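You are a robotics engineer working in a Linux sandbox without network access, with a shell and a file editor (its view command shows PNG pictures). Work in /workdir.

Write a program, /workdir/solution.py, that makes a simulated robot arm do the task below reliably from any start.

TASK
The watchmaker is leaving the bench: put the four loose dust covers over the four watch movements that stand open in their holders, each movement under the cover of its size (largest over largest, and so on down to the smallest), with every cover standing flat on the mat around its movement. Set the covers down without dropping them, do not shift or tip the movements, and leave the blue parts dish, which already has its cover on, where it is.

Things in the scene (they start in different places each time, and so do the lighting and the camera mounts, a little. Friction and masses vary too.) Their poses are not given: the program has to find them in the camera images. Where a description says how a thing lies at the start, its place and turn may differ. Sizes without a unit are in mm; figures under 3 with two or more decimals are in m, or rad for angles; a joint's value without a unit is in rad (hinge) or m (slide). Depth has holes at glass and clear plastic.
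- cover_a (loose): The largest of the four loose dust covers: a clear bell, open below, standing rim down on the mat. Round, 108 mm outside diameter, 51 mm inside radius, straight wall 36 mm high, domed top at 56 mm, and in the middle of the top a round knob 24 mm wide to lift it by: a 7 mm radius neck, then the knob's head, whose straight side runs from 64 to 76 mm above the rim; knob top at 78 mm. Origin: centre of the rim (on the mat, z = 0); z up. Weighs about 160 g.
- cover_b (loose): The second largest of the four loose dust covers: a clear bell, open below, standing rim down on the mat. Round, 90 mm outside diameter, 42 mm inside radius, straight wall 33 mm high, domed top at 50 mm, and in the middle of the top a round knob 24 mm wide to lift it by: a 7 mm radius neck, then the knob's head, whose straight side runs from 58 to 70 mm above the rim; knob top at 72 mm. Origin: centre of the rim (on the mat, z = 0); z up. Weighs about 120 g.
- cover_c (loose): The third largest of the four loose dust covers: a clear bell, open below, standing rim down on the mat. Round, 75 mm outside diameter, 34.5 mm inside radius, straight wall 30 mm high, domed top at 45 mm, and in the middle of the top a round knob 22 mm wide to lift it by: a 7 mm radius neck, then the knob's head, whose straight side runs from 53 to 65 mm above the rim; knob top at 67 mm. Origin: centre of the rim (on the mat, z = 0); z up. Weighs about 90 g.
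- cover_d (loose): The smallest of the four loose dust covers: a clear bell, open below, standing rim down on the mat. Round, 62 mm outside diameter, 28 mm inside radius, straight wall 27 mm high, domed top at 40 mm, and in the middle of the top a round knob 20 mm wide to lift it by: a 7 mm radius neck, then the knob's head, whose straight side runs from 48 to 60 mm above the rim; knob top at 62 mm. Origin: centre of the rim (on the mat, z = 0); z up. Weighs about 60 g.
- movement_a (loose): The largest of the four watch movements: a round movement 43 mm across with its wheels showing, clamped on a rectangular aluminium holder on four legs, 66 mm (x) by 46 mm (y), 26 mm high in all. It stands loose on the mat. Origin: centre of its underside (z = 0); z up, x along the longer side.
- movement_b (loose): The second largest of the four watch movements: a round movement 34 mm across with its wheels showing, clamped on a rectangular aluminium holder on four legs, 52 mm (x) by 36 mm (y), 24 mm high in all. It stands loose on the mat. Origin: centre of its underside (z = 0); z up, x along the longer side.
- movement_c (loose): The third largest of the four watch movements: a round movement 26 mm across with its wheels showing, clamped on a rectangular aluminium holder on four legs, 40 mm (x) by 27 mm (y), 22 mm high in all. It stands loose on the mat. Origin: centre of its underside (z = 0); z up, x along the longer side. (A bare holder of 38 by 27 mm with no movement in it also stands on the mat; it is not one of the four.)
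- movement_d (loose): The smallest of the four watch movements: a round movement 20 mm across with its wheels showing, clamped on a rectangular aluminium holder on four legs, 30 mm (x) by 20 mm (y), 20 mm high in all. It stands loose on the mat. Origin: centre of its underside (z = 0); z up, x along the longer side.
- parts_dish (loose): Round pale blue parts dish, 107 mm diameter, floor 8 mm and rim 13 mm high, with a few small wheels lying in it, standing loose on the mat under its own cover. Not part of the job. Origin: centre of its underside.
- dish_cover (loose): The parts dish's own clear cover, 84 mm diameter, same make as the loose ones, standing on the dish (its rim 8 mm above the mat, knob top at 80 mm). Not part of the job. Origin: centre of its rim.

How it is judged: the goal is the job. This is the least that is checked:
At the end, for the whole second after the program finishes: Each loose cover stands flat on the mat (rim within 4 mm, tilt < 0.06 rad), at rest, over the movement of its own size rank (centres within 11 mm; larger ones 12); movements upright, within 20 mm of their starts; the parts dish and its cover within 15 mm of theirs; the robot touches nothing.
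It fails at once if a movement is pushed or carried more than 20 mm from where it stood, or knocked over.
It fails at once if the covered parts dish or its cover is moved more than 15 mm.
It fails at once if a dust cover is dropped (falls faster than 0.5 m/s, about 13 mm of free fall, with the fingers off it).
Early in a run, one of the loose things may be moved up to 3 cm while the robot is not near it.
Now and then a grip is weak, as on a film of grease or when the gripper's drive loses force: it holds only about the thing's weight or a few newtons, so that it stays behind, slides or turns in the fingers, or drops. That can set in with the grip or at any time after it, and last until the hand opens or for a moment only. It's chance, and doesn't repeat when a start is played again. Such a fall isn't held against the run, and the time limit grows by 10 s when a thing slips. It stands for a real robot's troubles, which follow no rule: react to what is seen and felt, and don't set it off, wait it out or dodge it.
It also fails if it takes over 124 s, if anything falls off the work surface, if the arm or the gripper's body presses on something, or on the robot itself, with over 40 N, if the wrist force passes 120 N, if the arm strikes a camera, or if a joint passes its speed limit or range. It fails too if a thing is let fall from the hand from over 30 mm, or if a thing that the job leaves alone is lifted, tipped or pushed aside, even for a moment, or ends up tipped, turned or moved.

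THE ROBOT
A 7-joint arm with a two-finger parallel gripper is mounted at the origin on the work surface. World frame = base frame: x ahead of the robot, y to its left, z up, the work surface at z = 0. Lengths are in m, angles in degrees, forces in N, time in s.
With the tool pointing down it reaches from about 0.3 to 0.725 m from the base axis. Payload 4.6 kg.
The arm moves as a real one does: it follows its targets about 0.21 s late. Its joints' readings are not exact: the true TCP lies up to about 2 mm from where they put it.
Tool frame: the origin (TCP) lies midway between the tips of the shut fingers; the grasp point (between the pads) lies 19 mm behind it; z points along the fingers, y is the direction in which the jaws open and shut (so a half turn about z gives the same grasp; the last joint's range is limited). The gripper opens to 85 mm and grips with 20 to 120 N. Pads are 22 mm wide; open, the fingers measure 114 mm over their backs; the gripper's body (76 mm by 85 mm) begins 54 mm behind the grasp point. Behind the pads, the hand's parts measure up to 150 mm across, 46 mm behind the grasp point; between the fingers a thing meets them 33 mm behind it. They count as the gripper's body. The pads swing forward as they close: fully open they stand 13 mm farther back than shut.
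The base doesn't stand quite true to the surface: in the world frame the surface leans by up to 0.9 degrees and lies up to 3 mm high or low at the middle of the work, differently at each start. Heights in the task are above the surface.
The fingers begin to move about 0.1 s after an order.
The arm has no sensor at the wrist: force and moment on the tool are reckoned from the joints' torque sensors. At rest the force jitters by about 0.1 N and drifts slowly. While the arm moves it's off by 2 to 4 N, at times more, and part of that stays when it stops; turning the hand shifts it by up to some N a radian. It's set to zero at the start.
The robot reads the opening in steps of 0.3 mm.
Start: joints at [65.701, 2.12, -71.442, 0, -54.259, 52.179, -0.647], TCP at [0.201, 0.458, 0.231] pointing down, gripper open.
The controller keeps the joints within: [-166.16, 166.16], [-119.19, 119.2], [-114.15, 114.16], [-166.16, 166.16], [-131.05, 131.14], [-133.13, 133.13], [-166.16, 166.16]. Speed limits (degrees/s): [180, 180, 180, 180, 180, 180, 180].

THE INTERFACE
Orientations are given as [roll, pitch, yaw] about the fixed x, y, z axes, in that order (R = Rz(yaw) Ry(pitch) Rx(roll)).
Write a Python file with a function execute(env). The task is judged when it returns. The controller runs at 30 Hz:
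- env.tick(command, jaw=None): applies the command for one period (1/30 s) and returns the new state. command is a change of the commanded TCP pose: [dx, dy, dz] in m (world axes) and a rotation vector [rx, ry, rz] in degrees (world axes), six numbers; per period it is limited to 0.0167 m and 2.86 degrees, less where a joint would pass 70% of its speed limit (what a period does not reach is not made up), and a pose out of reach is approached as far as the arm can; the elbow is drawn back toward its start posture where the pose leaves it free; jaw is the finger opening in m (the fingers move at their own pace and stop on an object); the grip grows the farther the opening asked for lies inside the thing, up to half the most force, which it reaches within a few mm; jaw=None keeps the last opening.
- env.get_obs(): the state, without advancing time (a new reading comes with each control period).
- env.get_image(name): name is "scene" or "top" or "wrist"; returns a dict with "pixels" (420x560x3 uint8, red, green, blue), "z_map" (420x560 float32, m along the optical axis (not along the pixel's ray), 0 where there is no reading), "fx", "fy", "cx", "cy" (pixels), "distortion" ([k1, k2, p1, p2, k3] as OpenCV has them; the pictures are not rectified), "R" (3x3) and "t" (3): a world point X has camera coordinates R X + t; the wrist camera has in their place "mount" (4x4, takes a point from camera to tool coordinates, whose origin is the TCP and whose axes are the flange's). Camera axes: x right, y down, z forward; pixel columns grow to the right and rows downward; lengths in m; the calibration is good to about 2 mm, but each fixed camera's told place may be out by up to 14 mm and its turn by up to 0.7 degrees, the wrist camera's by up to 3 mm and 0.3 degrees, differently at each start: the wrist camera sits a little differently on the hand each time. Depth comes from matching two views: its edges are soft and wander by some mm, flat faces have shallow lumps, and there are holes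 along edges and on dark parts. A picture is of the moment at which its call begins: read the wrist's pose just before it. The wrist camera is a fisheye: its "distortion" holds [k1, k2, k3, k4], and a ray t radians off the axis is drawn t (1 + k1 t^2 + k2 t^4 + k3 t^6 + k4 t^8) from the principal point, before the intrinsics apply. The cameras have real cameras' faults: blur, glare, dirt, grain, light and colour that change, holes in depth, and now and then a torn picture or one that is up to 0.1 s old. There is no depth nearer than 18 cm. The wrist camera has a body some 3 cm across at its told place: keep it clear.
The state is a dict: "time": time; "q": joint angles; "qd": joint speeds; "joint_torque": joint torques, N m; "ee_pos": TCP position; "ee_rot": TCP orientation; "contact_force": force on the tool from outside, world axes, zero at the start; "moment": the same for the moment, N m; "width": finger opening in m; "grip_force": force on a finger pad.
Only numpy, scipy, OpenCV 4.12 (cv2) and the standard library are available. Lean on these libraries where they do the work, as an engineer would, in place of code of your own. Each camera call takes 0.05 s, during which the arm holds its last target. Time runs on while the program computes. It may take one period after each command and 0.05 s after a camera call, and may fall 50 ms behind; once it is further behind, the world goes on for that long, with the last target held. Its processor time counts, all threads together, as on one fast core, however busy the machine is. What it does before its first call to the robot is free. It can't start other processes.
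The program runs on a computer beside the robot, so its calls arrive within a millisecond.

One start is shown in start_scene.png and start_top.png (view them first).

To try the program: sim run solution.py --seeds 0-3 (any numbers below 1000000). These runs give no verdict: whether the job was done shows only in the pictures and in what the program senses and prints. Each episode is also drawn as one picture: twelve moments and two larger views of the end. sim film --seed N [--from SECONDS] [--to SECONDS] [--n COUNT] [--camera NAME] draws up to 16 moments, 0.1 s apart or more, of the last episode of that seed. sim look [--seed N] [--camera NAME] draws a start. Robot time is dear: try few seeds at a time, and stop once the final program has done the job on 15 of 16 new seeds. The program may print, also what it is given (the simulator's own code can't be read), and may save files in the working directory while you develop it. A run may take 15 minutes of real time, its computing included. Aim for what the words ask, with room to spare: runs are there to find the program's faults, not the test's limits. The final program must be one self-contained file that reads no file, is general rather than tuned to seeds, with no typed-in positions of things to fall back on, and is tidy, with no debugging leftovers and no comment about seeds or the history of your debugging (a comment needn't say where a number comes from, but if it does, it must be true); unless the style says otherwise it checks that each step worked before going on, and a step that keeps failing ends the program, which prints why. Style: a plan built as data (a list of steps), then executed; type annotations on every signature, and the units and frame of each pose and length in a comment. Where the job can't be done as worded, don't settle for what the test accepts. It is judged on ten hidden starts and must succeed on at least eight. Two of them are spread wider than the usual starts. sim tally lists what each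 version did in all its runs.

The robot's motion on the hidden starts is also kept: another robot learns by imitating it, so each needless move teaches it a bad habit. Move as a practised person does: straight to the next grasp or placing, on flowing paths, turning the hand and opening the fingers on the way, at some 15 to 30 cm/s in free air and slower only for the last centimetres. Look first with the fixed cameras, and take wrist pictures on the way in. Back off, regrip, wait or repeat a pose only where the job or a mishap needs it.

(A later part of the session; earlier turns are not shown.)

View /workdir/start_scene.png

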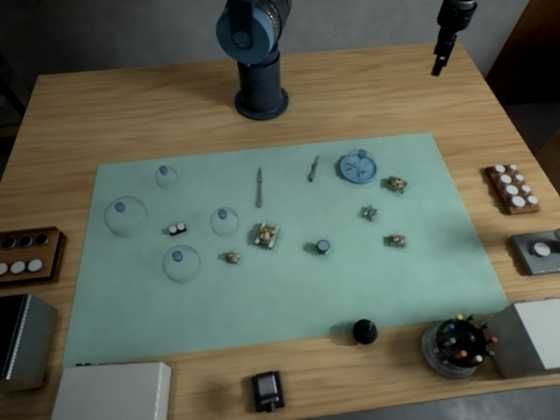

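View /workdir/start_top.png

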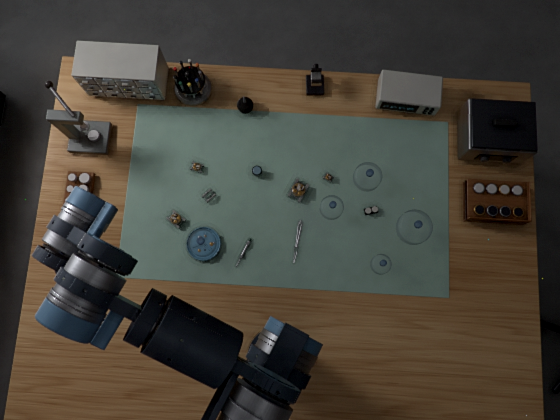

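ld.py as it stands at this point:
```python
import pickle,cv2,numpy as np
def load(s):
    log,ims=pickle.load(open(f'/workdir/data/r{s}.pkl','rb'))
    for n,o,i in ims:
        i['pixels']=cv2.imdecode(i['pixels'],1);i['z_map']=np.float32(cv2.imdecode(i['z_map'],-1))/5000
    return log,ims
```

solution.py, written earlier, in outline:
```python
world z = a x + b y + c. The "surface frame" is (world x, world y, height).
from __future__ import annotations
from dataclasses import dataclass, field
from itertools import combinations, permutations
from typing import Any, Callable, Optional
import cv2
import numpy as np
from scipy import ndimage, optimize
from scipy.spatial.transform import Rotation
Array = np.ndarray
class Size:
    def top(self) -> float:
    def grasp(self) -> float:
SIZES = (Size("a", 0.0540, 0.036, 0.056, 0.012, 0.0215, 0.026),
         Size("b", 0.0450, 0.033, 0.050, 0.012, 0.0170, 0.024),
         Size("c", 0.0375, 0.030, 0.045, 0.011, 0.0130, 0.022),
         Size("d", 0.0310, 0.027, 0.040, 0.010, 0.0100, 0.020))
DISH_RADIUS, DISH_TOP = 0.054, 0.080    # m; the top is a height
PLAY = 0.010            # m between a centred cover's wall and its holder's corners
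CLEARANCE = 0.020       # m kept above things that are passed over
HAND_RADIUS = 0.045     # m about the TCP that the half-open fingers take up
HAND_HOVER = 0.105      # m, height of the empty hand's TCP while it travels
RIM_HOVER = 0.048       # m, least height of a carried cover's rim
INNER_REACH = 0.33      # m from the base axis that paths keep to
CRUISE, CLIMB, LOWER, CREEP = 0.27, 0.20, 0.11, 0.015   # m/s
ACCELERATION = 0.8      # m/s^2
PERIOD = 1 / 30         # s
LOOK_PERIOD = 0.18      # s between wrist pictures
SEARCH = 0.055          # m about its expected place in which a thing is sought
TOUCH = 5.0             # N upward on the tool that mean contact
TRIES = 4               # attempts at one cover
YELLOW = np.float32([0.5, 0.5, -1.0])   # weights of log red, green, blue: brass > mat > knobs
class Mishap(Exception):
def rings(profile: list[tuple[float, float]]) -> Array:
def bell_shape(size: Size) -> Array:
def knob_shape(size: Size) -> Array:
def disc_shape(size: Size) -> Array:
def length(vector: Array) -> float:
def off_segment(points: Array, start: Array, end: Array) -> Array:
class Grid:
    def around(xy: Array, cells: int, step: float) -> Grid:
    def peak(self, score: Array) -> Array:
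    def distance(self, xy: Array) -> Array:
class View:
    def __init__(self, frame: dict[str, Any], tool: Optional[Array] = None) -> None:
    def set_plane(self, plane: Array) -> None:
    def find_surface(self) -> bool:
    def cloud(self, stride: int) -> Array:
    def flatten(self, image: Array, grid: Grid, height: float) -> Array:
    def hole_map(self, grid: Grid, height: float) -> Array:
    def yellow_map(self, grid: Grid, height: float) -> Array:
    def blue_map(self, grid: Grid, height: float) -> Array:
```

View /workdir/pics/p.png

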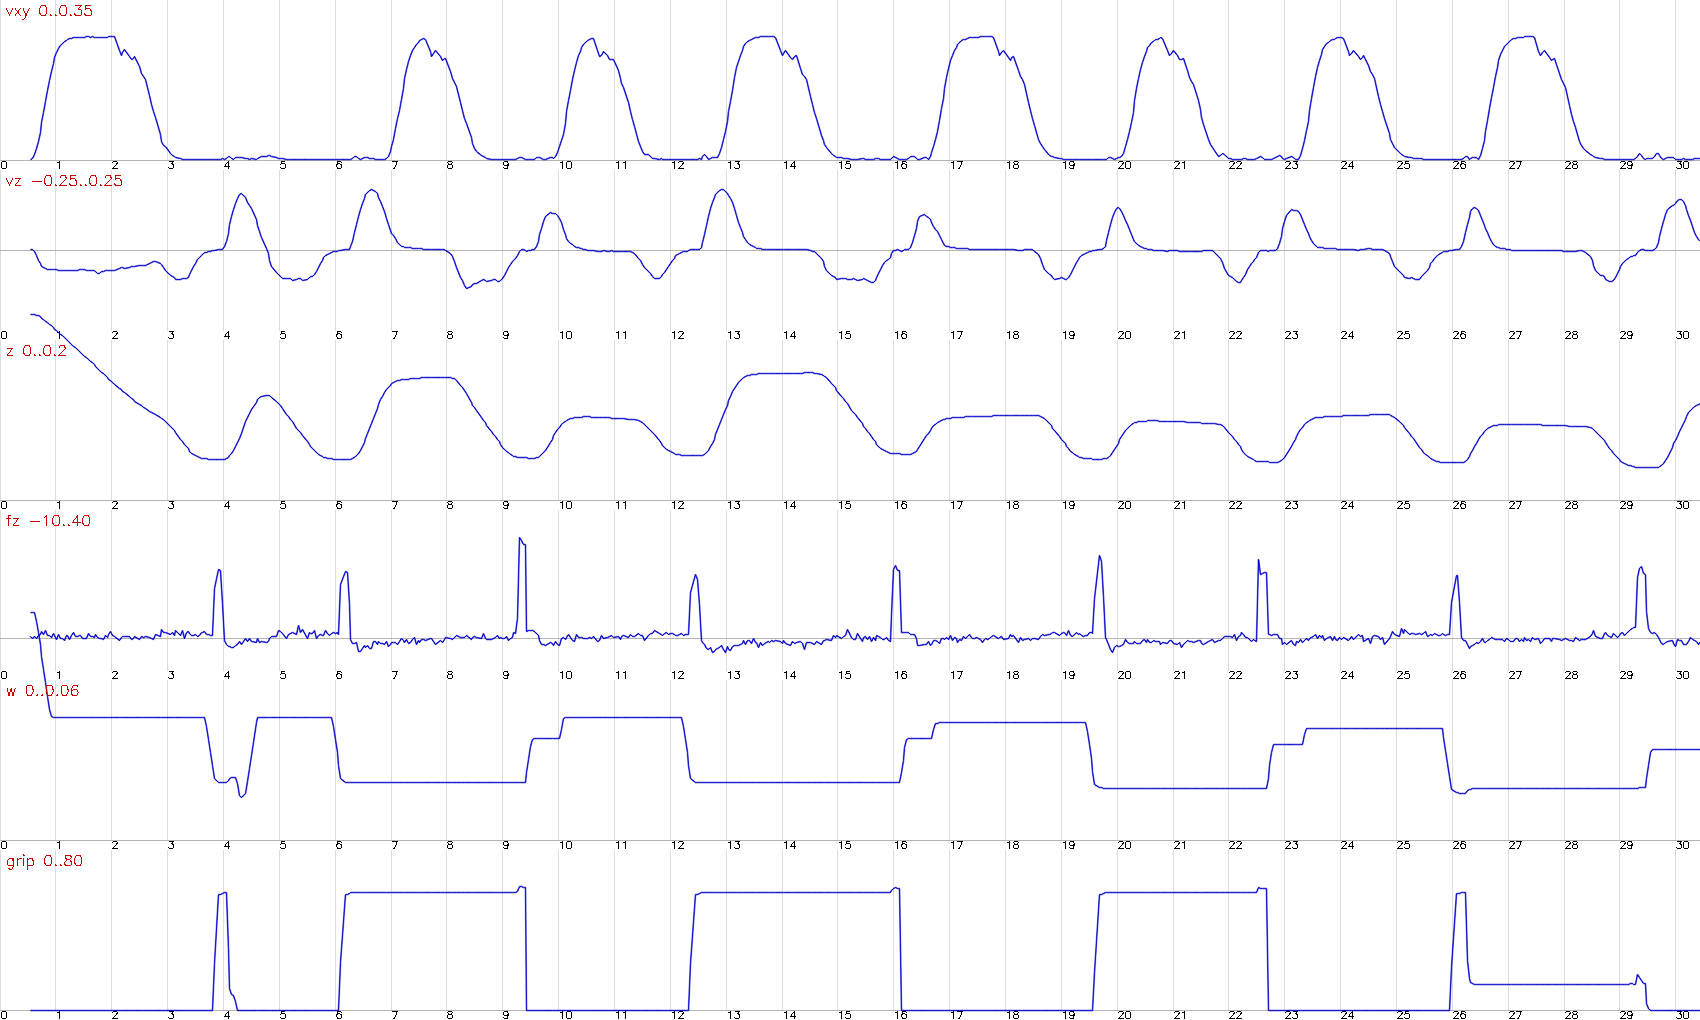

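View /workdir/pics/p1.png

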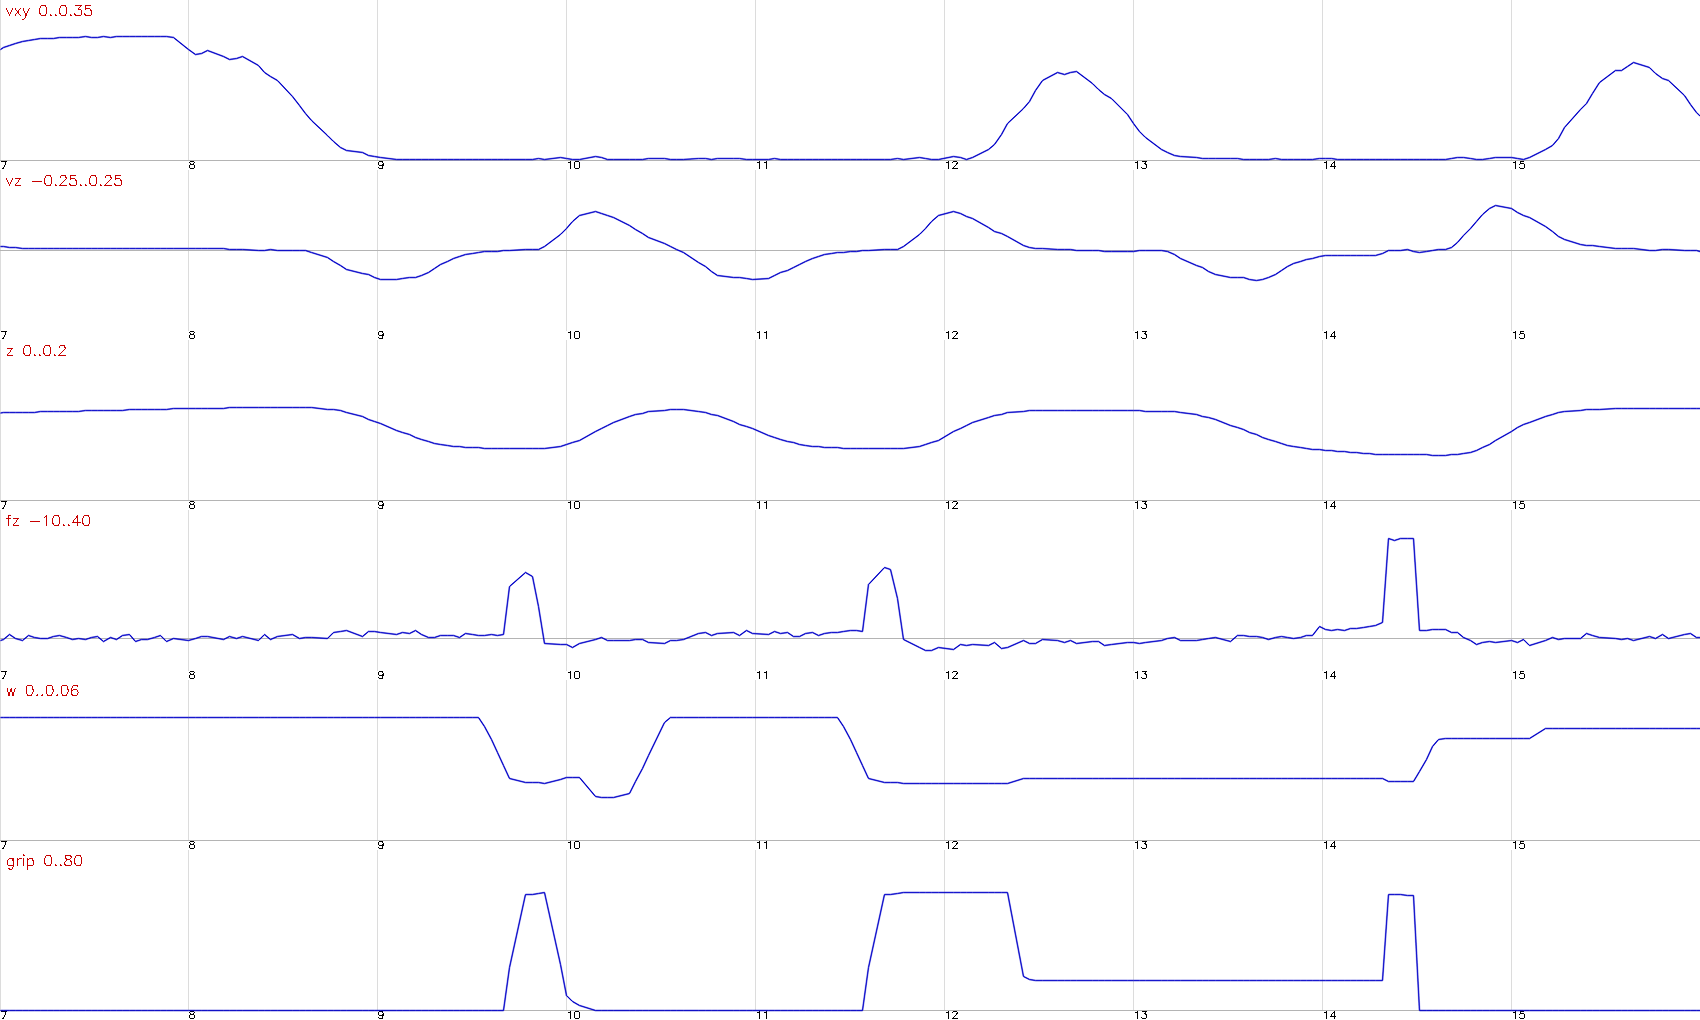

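```bash
cd /workdir; python3 - <<'E'
from ld import *
log,ims=load(40)
T=[i['pixels'][60:360,130:400,::-1] for n,o,i in ims if n=='wrist' and o['time']>28.1]
cv2.imwrite('pics/w.png',cv2.resize(np.hstack(T),None,fx=1.5,fy=1.5))
for c,j,o in log:
    if 29.05<o['time']<29.75: print(round(o['time'],2),o['ee_pos'].round(4),o['contact_force'].round(1),round(o['width'],4),round(o['grip_force']))
log,ims=load(42)
for c,j,o in log:
    if 6.45<o['time']<6.75 or 27.1<o['time']<27.4: print(round(o['time'],2),o['ee_pos'].round(4),o['contact_force'].round(1),o['moment'].round(2),round(o['width'],4),round(o['grip_force']))
E
```

View /workdir/pics/w.png

```text
29.08 [ 0.5125 -0.1018  0.0457] [ 2.1 -3.   0.7] 0.0193 13
29.12 [ 0.5126 -0.1019  0.0446] [ 0.6 -1.8  1.5] 0.0193 13
29.15 [ 0.5126 -0.1019  0.0437] [ 1.4 -2.4  2. ] 0.0193 13
29.18 [ 0.5127 -0.1019  0.0429] [ 1.1 -1.9  2.8] 0.0193 13
29.22 [ 0.5128 -0.1019  0.0423] [ 0.7 -1.8  2.9] 0.0193 13
29.25 [ 0.5128 -0.1019  0.0416] [ 0.  -1.4  3.2] 0.0193 13
29.28 [ 0.5129 -0.1019  0.041 ] [-0.5 -1.   3.2] 0.0193 13
29.32 [ 0.513  -0.1019  0.0406] [-1.9 -1.7 19. ] 0.0193 18
29.35 [ 0.5134 -0.102   0.0405] [-2.  -1.6 21.8] 0.0196 16
29.38 [ 0.5138 -0.1021  0.0405] [-1.2 -2.  22.5] 0.0196 15
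29.42 [ 0.514  -0.1021  0.0405] [-1.6 -1.5 20. ] 0.0196 13
29.45 [ 0.514  -0.1021  0.0405] [-1.4 -1.8 19.9] 0.0196 13
29.48 [ 0.514  -0.1021  0.0405] [0.3 0.5 8.3] 0.0232 3
29.52 [ 0.514  -0.102   0.0404] [ 0.2 -0.9  2.9] 0.0281 1
29.55 [ 0.5139 -0.102   0.0403] [-0.3 -1.5  1.6] 0.0327 0
29.58 [ 0.5138 -0.102   0.0403] [-0.  -1.9  1.5] 0.034 0
29.62 [ 0.5137 -0.1019  0.0403] [ 0.5 -1.4  1.7] 0.034 0
29.65 [ 0.5133 -0.1018  0.0403] [ 0.7 -1.5  1.1] 0.034 0
29.68 [ 0.5127 -0.1017  0.0407] [-0.  -1.2  0.1] 0.034 0
29.72 [ 0.5123 -0.1016  0.0418] [ 1.  -1.6 -0.5] 0.034 0
6.48 [ 0.5031 -0.0232  0.0691] [ 1.2 -2.1  0.4] [-0.42 -0.42 -0.19] 0.0213 59
6.52 [ 0.5031 -0.0232  0.0676] [ 2.  -1.9  1.6] [-0.39 -0.44 -0.12] 0.0213 59
6.55 [ 0.5032 -0.0233  0.0664] [ 1.5 -2.2  2.4] [-0.25 -0.17 -0.25] 0.0213 59
6.58 [ 0.5034 -0.0233  0.0655] [-4.5 -2.3 32.6] [-0.21  0.99 -0.43] 0.0213 63
6.62 [ 0.5036 -0.0233  0.0654] [-7.9 -2.6 36.7] [-0.27  1.43 -0.59] 0.0213 62
6.65 [ 0.5037 -0.0233  0.0654] [-8.9 -2.7 38.6] [-0.27  1.62 -0.6 ] 0.0213 63
6.68 [ 0.5039 -0.0234  0.0654] [-8.1 -2.6 36.8] [-0.23  1.44 -0.63] 0.0213 62
6.72 [ 0.504  -0.0233  0.0654] [-6.8 -2.2 34.6] [-0.18  1.26 -0.55] 0.0213 62
27.12 [0.6362 0.2531 0.0573] [ 0.5 -2.1 -0.6] [-0.13 -0.13 -0.48] 0.017 59
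27.15 [0.6362 0.2531 0.0555] [-0.3 -1.3 -0.9] [-0.08 -0.   -0.31] 0.017 59
27.18 [0.6362 0.2531 0.054 ] [ 0.5 -2.  -1.7] [-0.04  0.16 -0.43] 0.017 59
27.22 [0.6363 0.2532 0.0527] [ 1.6 -1.7 -0.8] [-0.07 -0.06 -0.28] 0.017 59
27.25 [0.6363 0.2532 0.0517] [-0.4 -4.5  9.9] [-0.44 -0.03 -0.54] 0.017 60
27.28 [0.6365 0.2533 0.0516] [-5.4 -4.  24. ] [-0.49  1.03 -0.35] 0.017 61
27.32 [0.6368 0.2534 0.0516] [-5.5 -3.6 24.4] [-0.38  1.05 -0.33] 0.017 61
27.35 [0.637  0.2534 0.0516] [-5.3 -3.5 24.4] [-0.44  0.88 -0.32] 0.017 61
27.38 [0.637  0.2534 0.0516] [-5.4 -3.4 24.5] [-0.44  0.88 -0.32] 0.017 61
```

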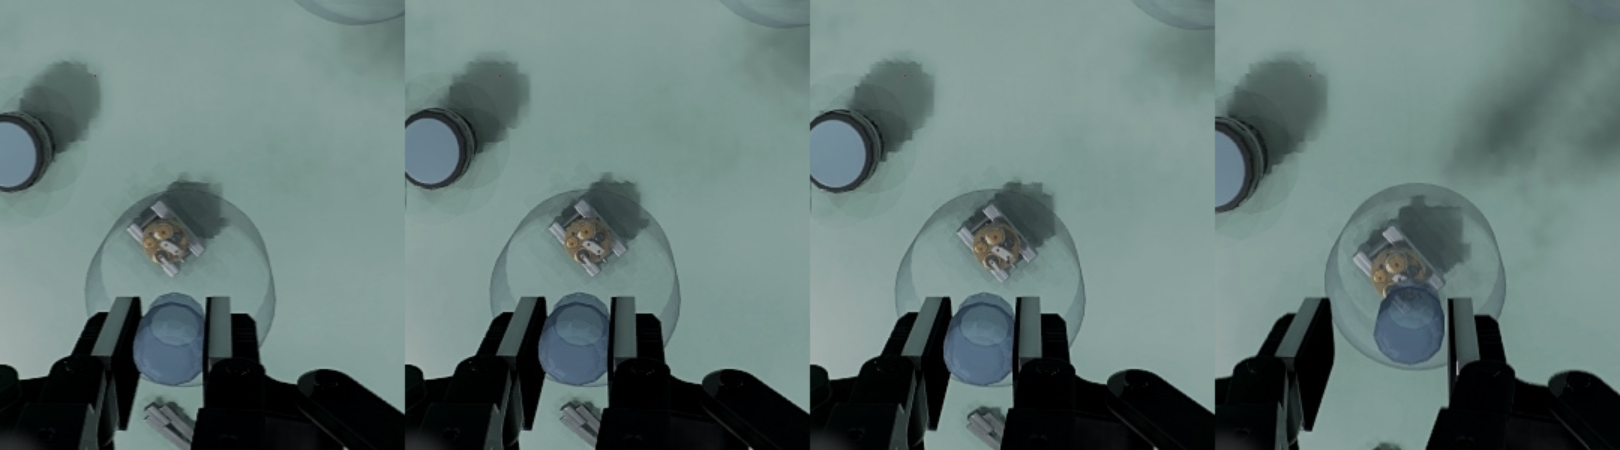

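```bash
cd /workdir; python3 - <<'E'
from ld import *
from solution import *
log,ims=load(42)
T=[]
for n,o,i in ims:
    if n=='wrist' and (2<o['time']<3.5 or 5.6<o['time']<7.2 or 23<o['time']<24.8 or 26.4<o['time']<28):
        tool=np.eye(4);tool[:3,:3]=Rotation.from_euler('xyz',o['ee_rot'],degrees=True).as_matrix();tool[:3,3]=o['ee_pos']
        v=View(i,tool);v.find_surface();print(round(o['time'],2),o['ee_pos'].round(4),v.plane.round(4),round(v.plane@[*o['ee_pos'][:2],1],4),round(o['grip_force']))
        if 6<o['time']<7.2 or o['time']>26.6:T.append(i['pixels'][...,::-1])
cv2.imwrite('pics/w.png',np.vstack([np.hstack(T[:2]),np.hstack(T[2:4])]))
E
```

View /workdir/pics/w.png

```text
2.15 [0.5122 0.3699 0.1278] [ 0.0059  0.0096 -0.0001] 0.0064 0
2.33 [0.5351 0.3643 0.1179] [ 0.006   0.0095 -0.0003] 0.0064 0
2.52 [0.5437 0.3622 0.1076] [ 0.0069  0.0099 -0.0049] 0.0025 0
2.7 [0.5462 0.3622 0.0932] [ 0.0057  0.0095 -0.0003] 0.0062 0
3.35 [0.5468 0.3618 0.067 ] [ 0.0055  0.0095 -0.0003] 0.0061 22
5.67 [ 0.5028 -0.0135  0.1122] [0.0055 0.0063 0.0005] 0.0032 59
5.85 [ 0.5024 -0.0212  0.112 ] [0.0055 0.0061 0.0005] 0.0031 59
6.03 [ 0.5032 -0.0224  0.1065] [0.0054 0.0062 0.0005] 0.0031 59
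7.05 [ 0.503  -0.0233  0.0713] [0.0053 0.006  0.0003] 0.0028 0
23.38 [ 0.6245 -0.3064  0.0456] [ 0.004   0.0042 -0.0005] 0.0007 19
26.52 [0.636  0.2498 0.098 ] [ 0.0057  0.0089 -0.0004] 0.0055 59
26.7 [0.6367 0.2524 0.0934] [ 0.0058  0.0086 -0.0004] 0.0055 59
27.75 [0.636  0.253  0.0606] [ 0.0055  0.0087 -0.0004] 0.0053 0
```

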